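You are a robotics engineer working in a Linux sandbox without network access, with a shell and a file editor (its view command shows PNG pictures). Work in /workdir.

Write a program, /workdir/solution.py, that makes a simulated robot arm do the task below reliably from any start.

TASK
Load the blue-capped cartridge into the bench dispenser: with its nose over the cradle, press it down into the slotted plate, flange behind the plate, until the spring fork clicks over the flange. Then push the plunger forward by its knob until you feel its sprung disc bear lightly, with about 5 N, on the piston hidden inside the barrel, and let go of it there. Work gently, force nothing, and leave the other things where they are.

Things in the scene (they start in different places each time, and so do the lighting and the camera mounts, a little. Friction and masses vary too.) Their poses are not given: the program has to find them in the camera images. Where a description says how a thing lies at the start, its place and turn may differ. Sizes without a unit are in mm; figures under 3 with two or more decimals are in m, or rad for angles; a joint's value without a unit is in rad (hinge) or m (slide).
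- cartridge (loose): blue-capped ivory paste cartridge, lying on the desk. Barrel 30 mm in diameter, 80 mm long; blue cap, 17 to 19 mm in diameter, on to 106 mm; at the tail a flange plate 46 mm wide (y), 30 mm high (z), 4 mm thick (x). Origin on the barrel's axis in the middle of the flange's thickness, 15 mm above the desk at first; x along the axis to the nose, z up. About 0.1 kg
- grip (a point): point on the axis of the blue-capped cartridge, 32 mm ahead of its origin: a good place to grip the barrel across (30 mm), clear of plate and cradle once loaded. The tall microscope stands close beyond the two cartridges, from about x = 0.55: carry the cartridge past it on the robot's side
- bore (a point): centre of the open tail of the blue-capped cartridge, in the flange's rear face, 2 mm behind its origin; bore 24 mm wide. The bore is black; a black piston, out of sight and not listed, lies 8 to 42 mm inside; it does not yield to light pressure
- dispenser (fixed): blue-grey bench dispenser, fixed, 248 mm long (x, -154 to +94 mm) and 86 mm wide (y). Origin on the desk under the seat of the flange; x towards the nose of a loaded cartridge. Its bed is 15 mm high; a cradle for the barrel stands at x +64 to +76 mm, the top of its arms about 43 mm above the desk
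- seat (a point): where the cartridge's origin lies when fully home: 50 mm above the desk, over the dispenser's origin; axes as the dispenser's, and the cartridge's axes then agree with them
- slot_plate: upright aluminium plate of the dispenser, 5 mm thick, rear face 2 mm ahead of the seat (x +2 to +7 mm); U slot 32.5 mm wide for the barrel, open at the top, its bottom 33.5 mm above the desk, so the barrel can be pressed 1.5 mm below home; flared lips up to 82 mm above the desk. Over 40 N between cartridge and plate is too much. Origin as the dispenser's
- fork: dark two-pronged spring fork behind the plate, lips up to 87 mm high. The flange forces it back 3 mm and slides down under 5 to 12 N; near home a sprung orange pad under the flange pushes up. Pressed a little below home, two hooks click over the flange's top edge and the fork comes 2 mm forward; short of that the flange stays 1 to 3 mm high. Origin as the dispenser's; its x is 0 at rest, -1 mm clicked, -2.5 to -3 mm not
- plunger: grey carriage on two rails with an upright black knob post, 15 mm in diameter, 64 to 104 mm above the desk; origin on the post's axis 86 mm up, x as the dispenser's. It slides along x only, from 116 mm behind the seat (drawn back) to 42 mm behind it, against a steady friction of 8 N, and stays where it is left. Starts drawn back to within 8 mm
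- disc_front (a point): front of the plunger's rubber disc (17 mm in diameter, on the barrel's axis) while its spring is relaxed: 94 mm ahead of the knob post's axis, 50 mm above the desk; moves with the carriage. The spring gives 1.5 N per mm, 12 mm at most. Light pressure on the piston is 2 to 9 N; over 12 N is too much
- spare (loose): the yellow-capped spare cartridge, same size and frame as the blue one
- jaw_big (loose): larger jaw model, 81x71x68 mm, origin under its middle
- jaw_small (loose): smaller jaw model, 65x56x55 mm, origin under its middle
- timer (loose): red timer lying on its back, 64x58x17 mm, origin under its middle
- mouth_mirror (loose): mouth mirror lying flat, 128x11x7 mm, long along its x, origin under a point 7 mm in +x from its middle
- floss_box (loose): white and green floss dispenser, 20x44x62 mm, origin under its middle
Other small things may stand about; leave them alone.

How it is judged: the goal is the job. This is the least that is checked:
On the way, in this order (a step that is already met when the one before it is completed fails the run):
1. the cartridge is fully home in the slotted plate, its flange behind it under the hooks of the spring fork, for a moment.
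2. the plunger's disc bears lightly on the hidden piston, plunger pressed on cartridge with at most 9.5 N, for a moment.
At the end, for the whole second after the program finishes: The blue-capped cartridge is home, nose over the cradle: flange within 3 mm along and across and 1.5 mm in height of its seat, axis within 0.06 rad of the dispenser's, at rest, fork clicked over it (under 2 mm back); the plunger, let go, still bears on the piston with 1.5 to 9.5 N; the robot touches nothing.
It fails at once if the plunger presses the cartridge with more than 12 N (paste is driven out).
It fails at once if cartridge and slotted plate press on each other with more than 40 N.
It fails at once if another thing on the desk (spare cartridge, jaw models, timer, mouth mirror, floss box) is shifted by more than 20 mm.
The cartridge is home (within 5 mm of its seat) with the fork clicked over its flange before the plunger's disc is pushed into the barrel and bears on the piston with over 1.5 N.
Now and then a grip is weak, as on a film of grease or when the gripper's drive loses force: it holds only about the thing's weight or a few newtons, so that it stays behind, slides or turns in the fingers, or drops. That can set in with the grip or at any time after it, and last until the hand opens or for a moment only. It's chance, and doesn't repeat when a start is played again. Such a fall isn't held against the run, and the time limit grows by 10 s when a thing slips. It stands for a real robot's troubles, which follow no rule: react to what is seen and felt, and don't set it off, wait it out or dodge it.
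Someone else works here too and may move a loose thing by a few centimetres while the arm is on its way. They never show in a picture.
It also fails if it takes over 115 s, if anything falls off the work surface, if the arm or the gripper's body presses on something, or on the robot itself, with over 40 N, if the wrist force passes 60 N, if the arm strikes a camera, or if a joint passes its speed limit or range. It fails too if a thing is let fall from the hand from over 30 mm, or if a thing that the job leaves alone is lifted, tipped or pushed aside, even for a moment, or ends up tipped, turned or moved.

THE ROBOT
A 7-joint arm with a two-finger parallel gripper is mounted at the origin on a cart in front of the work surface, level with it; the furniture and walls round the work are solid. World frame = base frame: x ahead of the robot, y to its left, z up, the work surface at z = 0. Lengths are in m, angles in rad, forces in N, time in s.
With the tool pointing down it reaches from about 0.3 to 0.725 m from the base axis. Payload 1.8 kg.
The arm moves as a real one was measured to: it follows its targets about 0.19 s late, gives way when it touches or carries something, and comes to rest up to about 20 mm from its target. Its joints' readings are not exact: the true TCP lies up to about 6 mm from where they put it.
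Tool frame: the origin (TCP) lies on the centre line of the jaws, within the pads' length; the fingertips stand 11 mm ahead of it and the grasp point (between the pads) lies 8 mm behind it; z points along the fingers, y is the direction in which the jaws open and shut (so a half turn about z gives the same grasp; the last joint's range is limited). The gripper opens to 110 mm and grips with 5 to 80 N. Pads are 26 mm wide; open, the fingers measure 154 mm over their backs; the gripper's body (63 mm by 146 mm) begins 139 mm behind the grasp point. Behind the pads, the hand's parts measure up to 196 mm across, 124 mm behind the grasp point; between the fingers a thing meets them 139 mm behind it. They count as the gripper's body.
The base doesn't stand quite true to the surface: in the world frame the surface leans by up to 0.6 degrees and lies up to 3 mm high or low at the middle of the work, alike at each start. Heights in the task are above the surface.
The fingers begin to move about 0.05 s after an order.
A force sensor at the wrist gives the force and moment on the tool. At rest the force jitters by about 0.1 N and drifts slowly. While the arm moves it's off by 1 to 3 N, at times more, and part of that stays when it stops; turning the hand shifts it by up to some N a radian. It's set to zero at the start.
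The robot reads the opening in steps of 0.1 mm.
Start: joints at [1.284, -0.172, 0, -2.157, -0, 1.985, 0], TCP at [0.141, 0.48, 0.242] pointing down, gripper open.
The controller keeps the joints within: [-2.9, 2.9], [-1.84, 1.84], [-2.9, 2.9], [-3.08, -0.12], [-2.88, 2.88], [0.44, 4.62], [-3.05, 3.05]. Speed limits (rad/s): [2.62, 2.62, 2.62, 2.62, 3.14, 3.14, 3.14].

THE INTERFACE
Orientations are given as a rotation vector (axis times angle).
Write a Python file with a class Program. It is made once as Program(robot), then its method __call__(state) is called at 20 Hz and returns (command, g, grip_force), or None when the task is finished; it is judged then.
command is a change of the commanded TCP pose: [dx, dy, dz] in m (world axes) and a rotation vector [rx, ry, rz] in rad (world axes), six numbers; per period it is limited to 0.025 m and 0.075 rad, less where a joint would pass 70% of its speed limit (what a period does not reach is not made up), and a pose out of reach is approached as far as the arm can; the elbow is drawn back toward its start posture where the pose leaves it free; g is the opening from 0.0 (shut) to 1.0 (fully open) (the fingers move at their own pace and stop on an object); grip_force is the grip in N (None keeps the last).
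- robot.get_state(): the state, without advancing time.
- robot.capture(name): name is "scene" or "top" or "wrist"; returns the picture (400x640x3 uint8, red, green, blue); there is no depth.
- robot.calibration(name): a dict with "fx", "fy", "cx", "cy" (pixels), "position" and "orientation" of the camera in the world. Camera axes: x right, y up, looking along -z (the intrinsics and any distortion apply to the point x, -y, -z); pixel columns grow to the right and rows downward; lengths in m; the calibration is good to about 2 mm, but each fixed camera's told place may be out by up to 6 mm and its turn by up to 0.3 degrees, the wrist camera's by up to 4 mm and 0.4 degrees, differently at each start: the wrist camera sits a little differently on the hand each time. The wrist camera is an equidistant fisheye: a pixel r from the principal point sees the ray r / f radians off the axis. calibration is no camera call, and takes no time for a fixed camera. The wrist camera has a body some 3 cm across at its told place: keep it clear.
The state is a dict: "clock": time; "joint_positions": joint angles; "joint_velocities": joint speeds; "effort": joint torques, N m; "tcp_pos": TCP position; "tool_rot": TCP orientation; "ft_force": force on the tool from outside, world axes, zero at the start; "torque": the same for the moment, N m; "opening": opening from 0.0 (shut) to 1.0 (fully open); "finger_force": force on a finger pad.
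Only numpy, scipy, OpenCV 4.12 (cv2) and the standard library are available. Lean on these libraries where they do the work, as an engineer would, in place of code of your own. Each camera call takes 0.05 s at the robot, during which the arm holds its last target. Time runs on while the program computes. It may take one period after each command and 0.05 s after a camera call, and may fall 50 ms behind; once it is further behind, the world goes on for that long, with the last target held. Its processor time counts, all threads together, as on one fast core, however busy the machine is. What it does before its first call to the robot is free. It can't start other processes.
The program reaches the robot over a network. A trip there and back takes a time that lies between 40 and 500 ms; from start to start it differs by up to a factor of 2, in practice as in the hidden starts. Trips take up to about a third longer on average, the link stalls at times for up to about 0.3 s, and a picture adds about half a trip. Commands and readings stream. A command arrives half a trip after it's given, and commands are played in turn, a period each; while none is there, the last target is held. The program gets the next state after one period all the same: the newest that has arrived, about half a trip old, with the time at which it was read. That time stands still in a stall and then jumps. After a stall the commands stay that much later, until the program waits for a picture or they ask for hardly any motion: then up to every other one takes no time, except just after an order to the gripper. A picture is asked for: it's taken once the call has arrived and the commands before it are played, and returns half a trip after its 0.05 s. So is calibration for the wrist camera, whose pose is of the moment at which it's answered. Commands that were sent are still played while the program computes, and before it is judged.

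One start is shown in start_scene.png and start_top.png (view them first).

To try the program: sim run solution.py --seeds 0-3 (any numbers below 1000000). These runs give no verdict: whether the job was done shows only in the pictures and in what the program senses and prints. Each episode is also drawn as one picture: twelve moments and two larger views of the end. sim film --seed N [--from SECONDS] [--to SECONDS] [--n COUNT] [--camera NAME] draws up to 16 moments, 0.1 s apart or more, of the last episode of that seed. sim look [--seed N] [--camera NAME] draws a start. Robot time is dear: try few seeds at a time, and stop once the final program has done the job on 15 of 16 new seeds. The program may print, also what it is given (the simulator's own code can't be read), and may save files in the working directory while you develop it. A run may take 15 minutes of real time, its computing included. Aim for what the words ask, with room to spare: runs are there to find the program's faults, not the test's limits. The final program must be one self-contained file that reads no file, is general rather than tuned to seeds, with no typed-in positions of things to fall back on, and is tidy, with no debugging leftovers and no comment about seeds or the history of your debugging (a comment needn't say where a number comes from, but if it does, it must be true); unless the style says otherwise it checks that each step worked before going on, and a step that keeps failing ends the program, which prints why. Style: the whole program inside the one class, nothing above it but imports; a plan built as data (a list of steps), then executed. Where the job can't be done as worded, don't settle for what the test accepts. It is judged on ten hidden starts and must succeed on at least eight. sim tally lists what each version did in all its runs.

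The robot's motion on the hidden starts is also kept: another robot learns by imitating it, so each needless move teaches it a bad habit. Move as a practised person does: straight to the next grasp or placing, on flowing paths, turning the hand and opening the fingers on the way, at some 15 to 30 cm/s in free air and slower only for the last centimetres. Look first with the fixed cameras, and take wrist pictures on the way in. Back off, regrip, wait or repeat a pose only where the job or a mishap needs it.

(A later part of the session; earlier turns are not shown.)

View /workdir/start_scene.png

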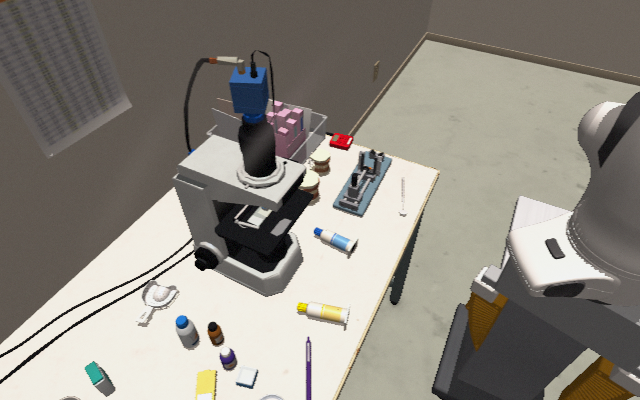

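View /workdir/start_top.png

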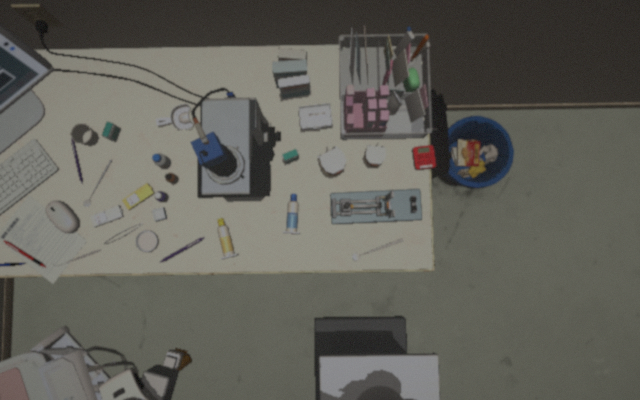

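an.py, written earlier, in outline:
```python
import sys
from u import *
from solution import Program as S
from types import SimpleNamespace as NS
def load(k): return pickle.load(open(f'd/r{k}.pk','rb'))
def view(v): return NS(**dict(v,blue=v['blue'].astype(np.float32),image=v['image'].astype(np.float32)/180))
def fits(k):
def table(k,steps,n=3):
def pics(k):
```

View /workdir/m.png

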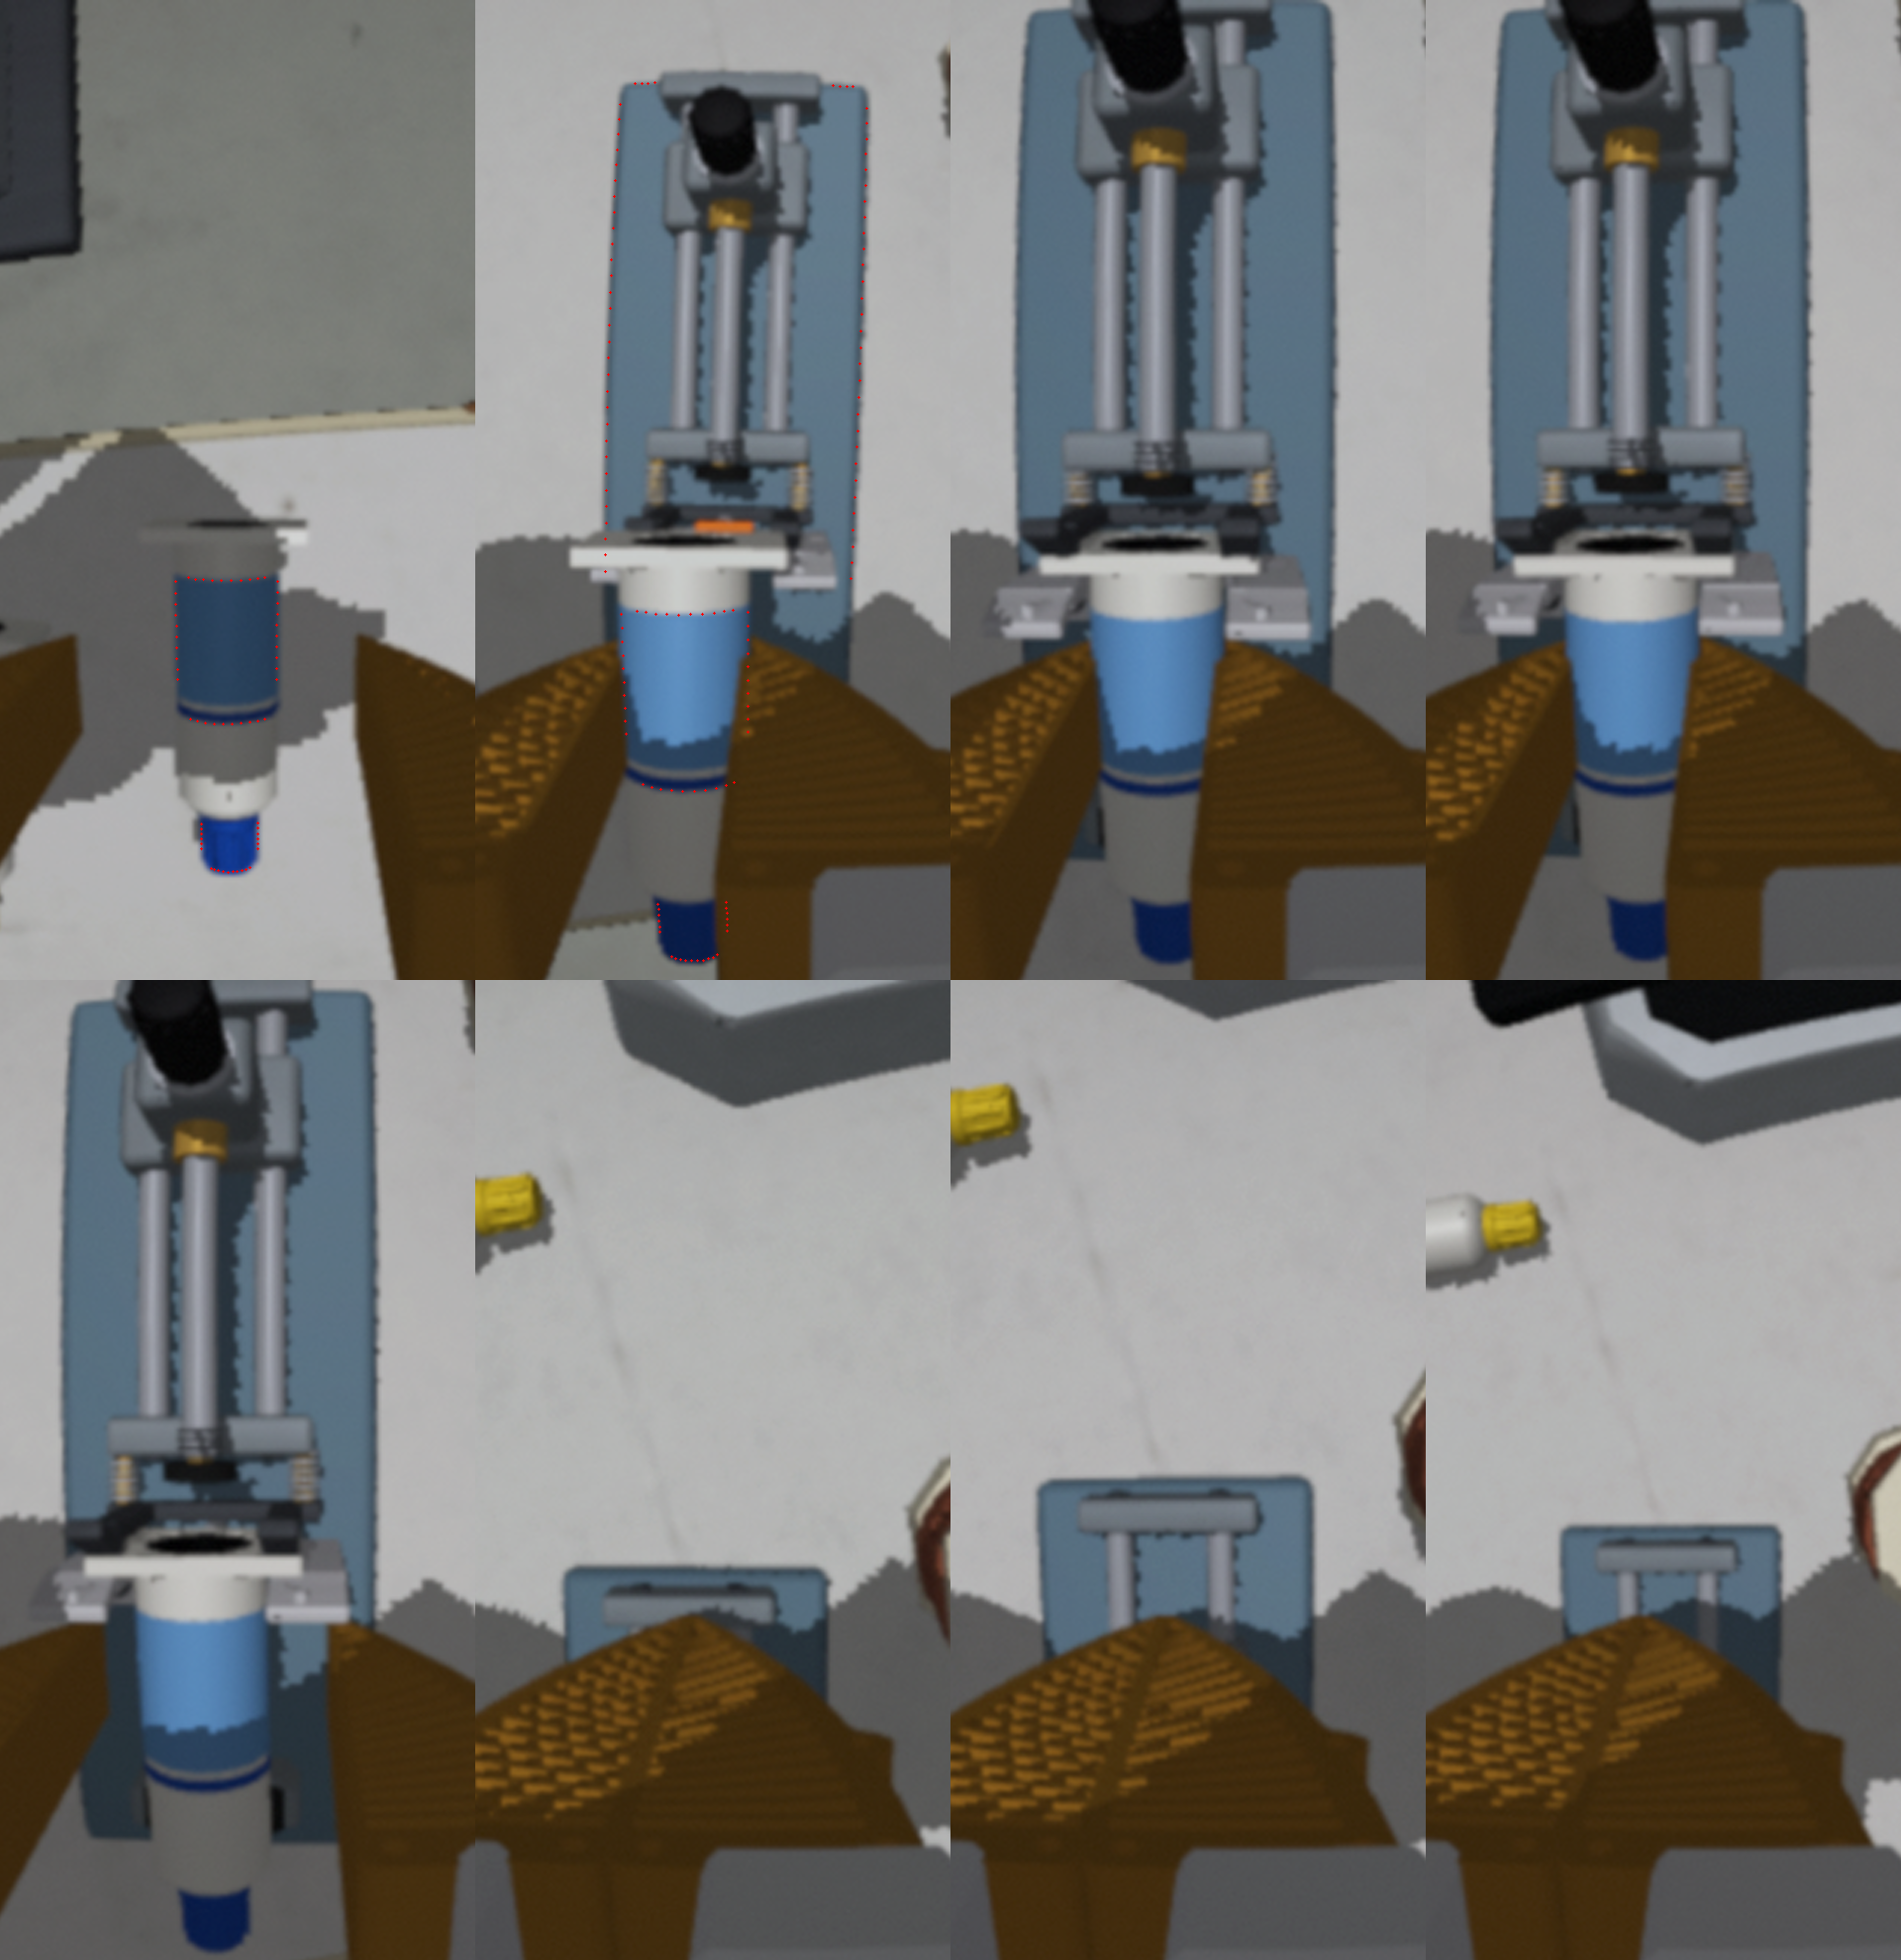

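```bash
cd /workdir; python3 -c "
from an import *
L,V,F=load(0)
for j in (2,3,4,5):
  v=view(V[j]);H=s.pose(v.st['tcp_pos'],v.st['tool_rot']);D=L[-1]['disp'];held=L[-1]['held']
  c=s.fit(v,H@held,s.cartridge_outline,(.005,.005,.005,1e-4,.1,.02));d=s.fit(v,D,s.bed_outline,(.005,.005,.005,1e-4,1e-4,.02))
  for r in (np.linalg.inv(d)@c,np.linalg.inv(H)@c,np.linalg.inv(D)@d):print(j,r[:3,3]*1e3,R.from_matrix(r[:3,:3]).as_euler('xyz'))
z=lambda im,x,y,w,h,k:cv2.resize(im[y:y+h,x:x+w],None,fx=k,fy=k,interpolation=cv2.INTER_CUBIC)
sheet([z(V[j]['image'],230,140,130,100,7) for j in (2,3,4,5)],2)
"
```

View /workdir/m.png

View /workdir/pics/film_3_0.png

```text
2 [ -3.0005  -5.6316 112.7444] [ 0.     -0.0353  0.0259]
2 [31.2644  0.5356  6.1226] [ 3.1408  0.04   -3.1345]
2 [-0.1841  0.0188 -0.2461] [ 0.     -0.      0.0002]
3 [11.3084 -1.0133 48.6956] [0.0008 0.0129 0.0075]
3 [31.2326  0.1698  2.5479] [ 3.1408 -0.0001  3.1379]
3 [-9.7856 -1.8166  0.2364] [ 0.     -0.      0.0044]
4 [12.713  -0.6651 50.4106] [-0.0042  0.0336  0.0041]
4 [31.1456  0.1115  2.0888] [ 3.1409 -0.02    3.1381]
4 [-8.3668 -0.7129  1.5305] [ 0.     -0.     -0.0012]
5 [12.7235  0.1891 54.1337] [-0.0011  0.0543 -0.0043]
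5 [27.3795 -0.3475  0.4767] [ 3.1409 -0.039  -3.1376]
5 [-9.7356 -1.105   0.7975] [-0.    -0.     0.006]
```

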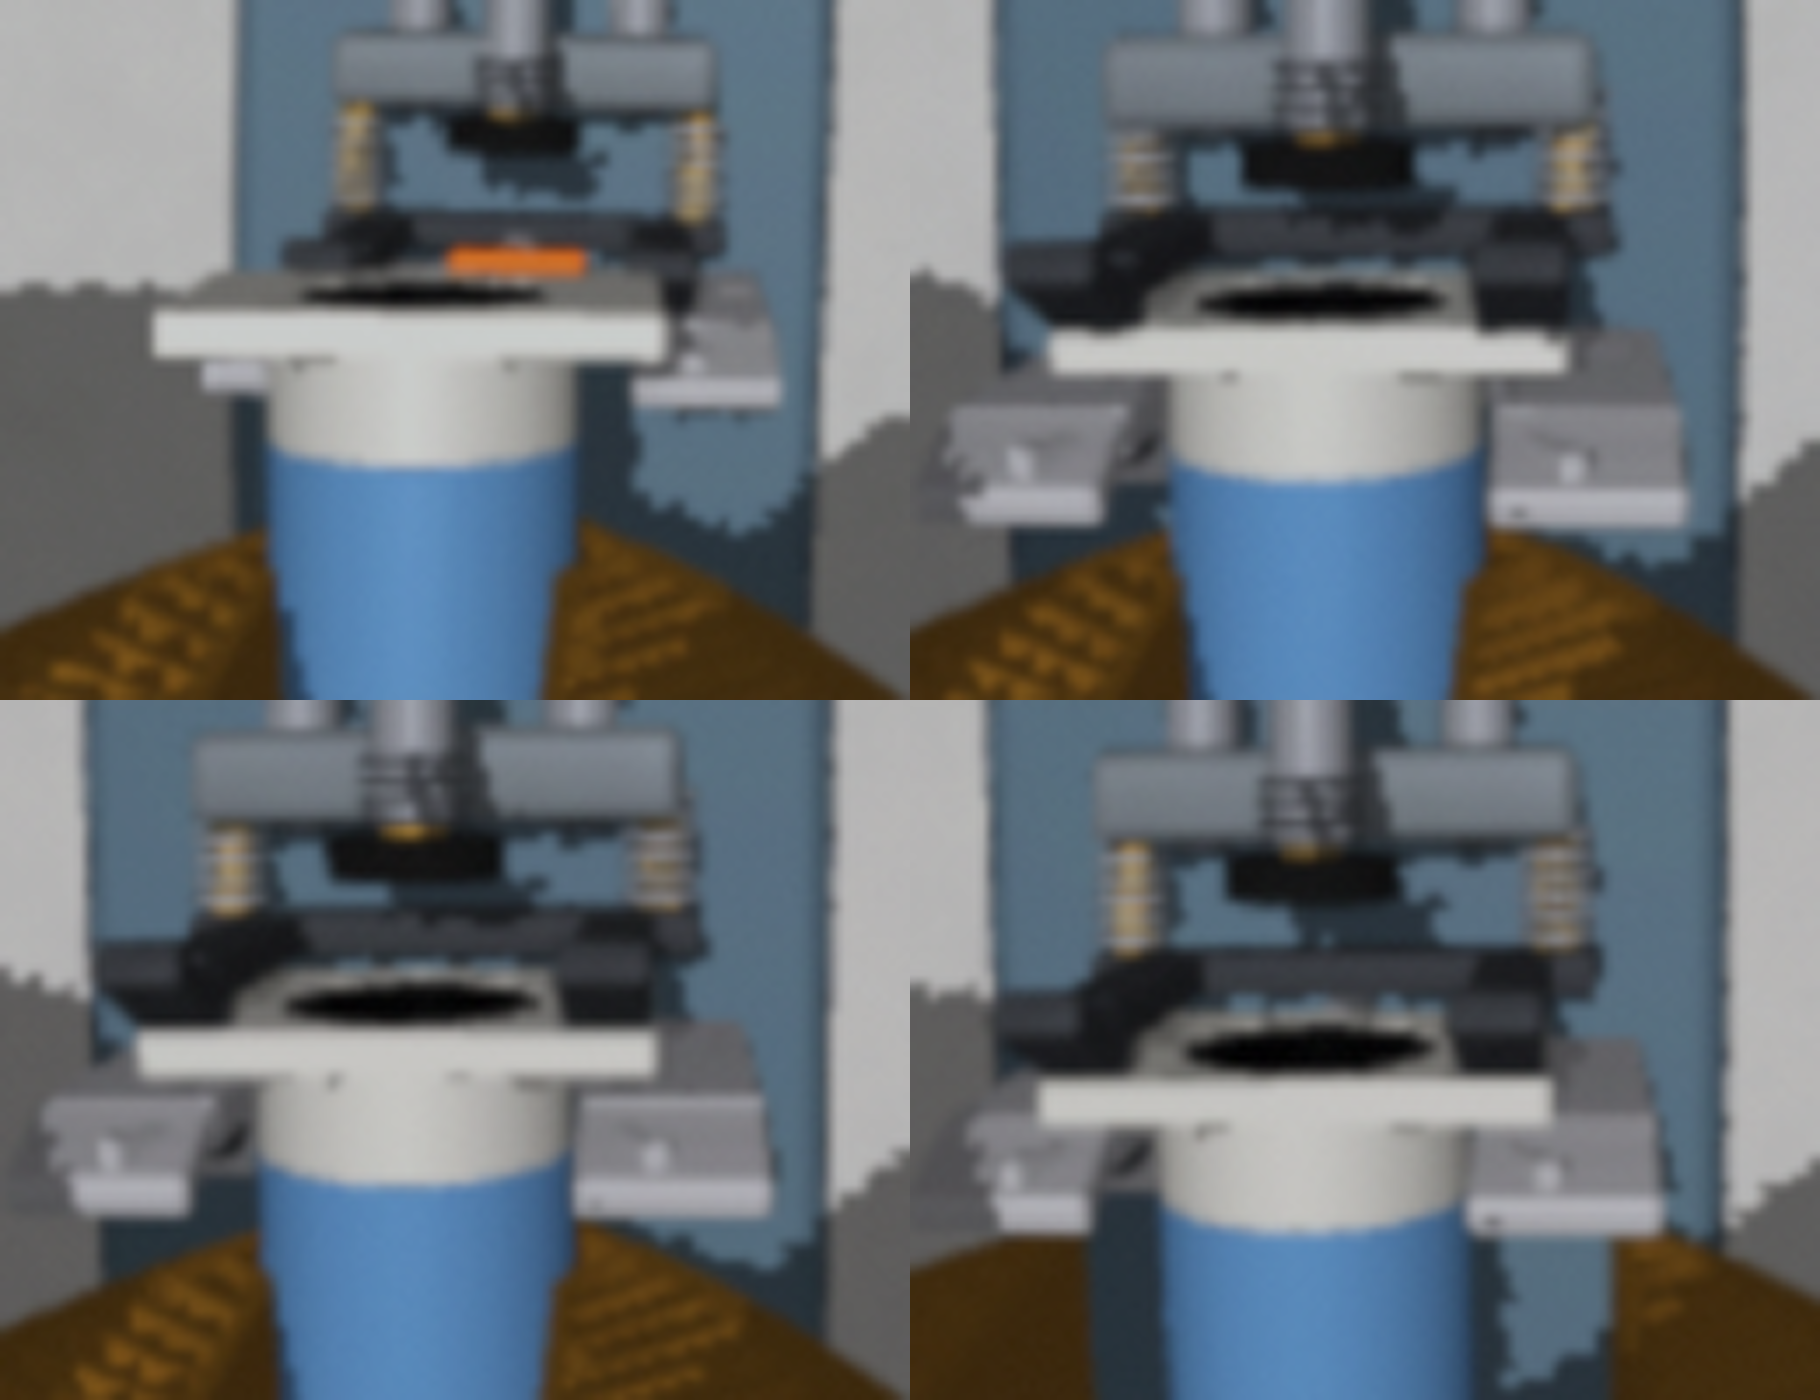

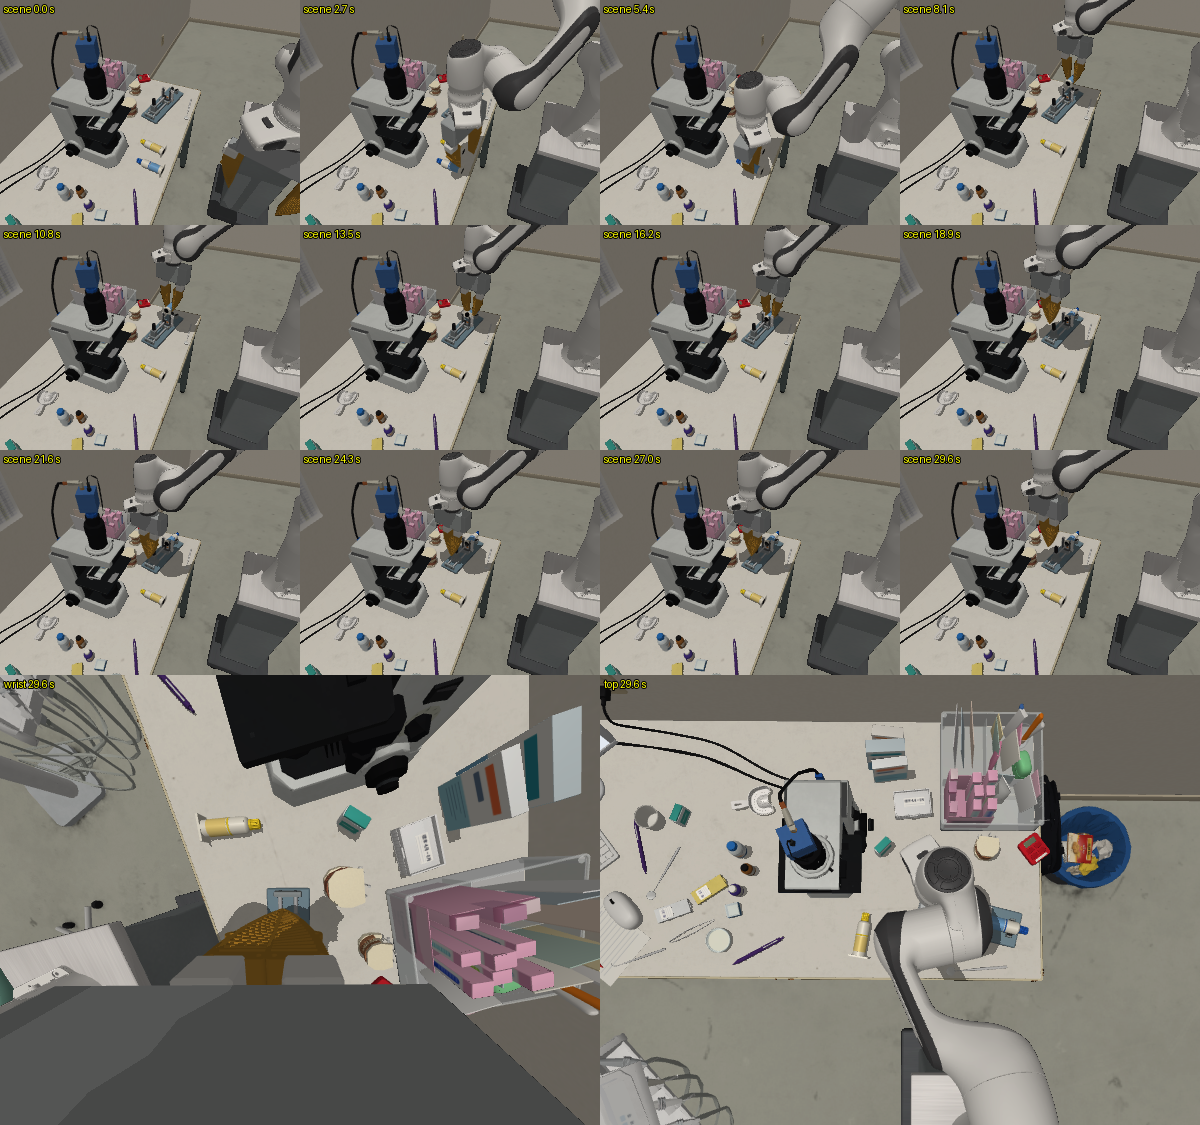

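```bash
cd /workdir; cat > ov.py <<'E'
from an import *
def overlay(v,D,C,K=9,box=(230,130,130,110)):
    x,y,w,h=box;im=cv2.resize(v['image'][y:y+h,x:x+w],None,fx=K,fy=K,interpolation=cv2.INTER_CUBIC);vv=view(v)
    def poly(T,pts,col):
        q=(s.project(vv,s.place(T,np.array(pts)*1e-3))+.5-(x,y))*K;cv2.polylines(im,[q.astype(np.int32)],True,col,1)
    if C is not None: poly(C,[[-2,-23,15],[2,-23,15],[2,23,15],[-2,23,15]],(255,0,0));poly(C,[[-2,-23,-15],[-2,23,-15]],(255,0,0))
    if D is not None:
        poly(D,[[2,-16,33.5],[7,-16,33.5],[7,16,33.5],[2,16,33.5]],(0,255,0));poly(D,[[-1,-10,41],[-1,10,41]],(0,0,255))
        poly(D,[[64,-16,43],[76,-16,43],[76,16,43],[64,16,43]],(0,255,0))
    return im
if __name__=='__main__':
    L,V,F=load(0);D=L[-1]['disp'];held=L[-1]['held'];H=lambda v:s.pose(v['st']['tcp_pos'],v['st']['tool_rot'])
    print(held)
    o=[overlay(V[1],None,F[3][2])]+[overlay(V[j],D,H(V[j])@held) for j in (2,3)]
    _,P=pickle.load(open('d/ex1.pk','rb'));c,im,st,_=P[5]
    v=dict(V[1],image=im,camera=s.pose(c['position'],c['orientation']));o.append(overlay(v,s.pose([.518,-.0141,-.0031],(0,0,-1.8232)),None,box=(230,90,130,110)))
    sheet(o,2)
E
python3 ov.py
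```

View /workdir/m.png

```text
[[-0.9999 -0.0067  0.0134  0.0325]
 [-0.0067  1.      0.0008  0.0009]
 [-0.0134  0.0008 -0.9999  0.002 ]
 [ 0.      0.      0.      1.    ]]
```

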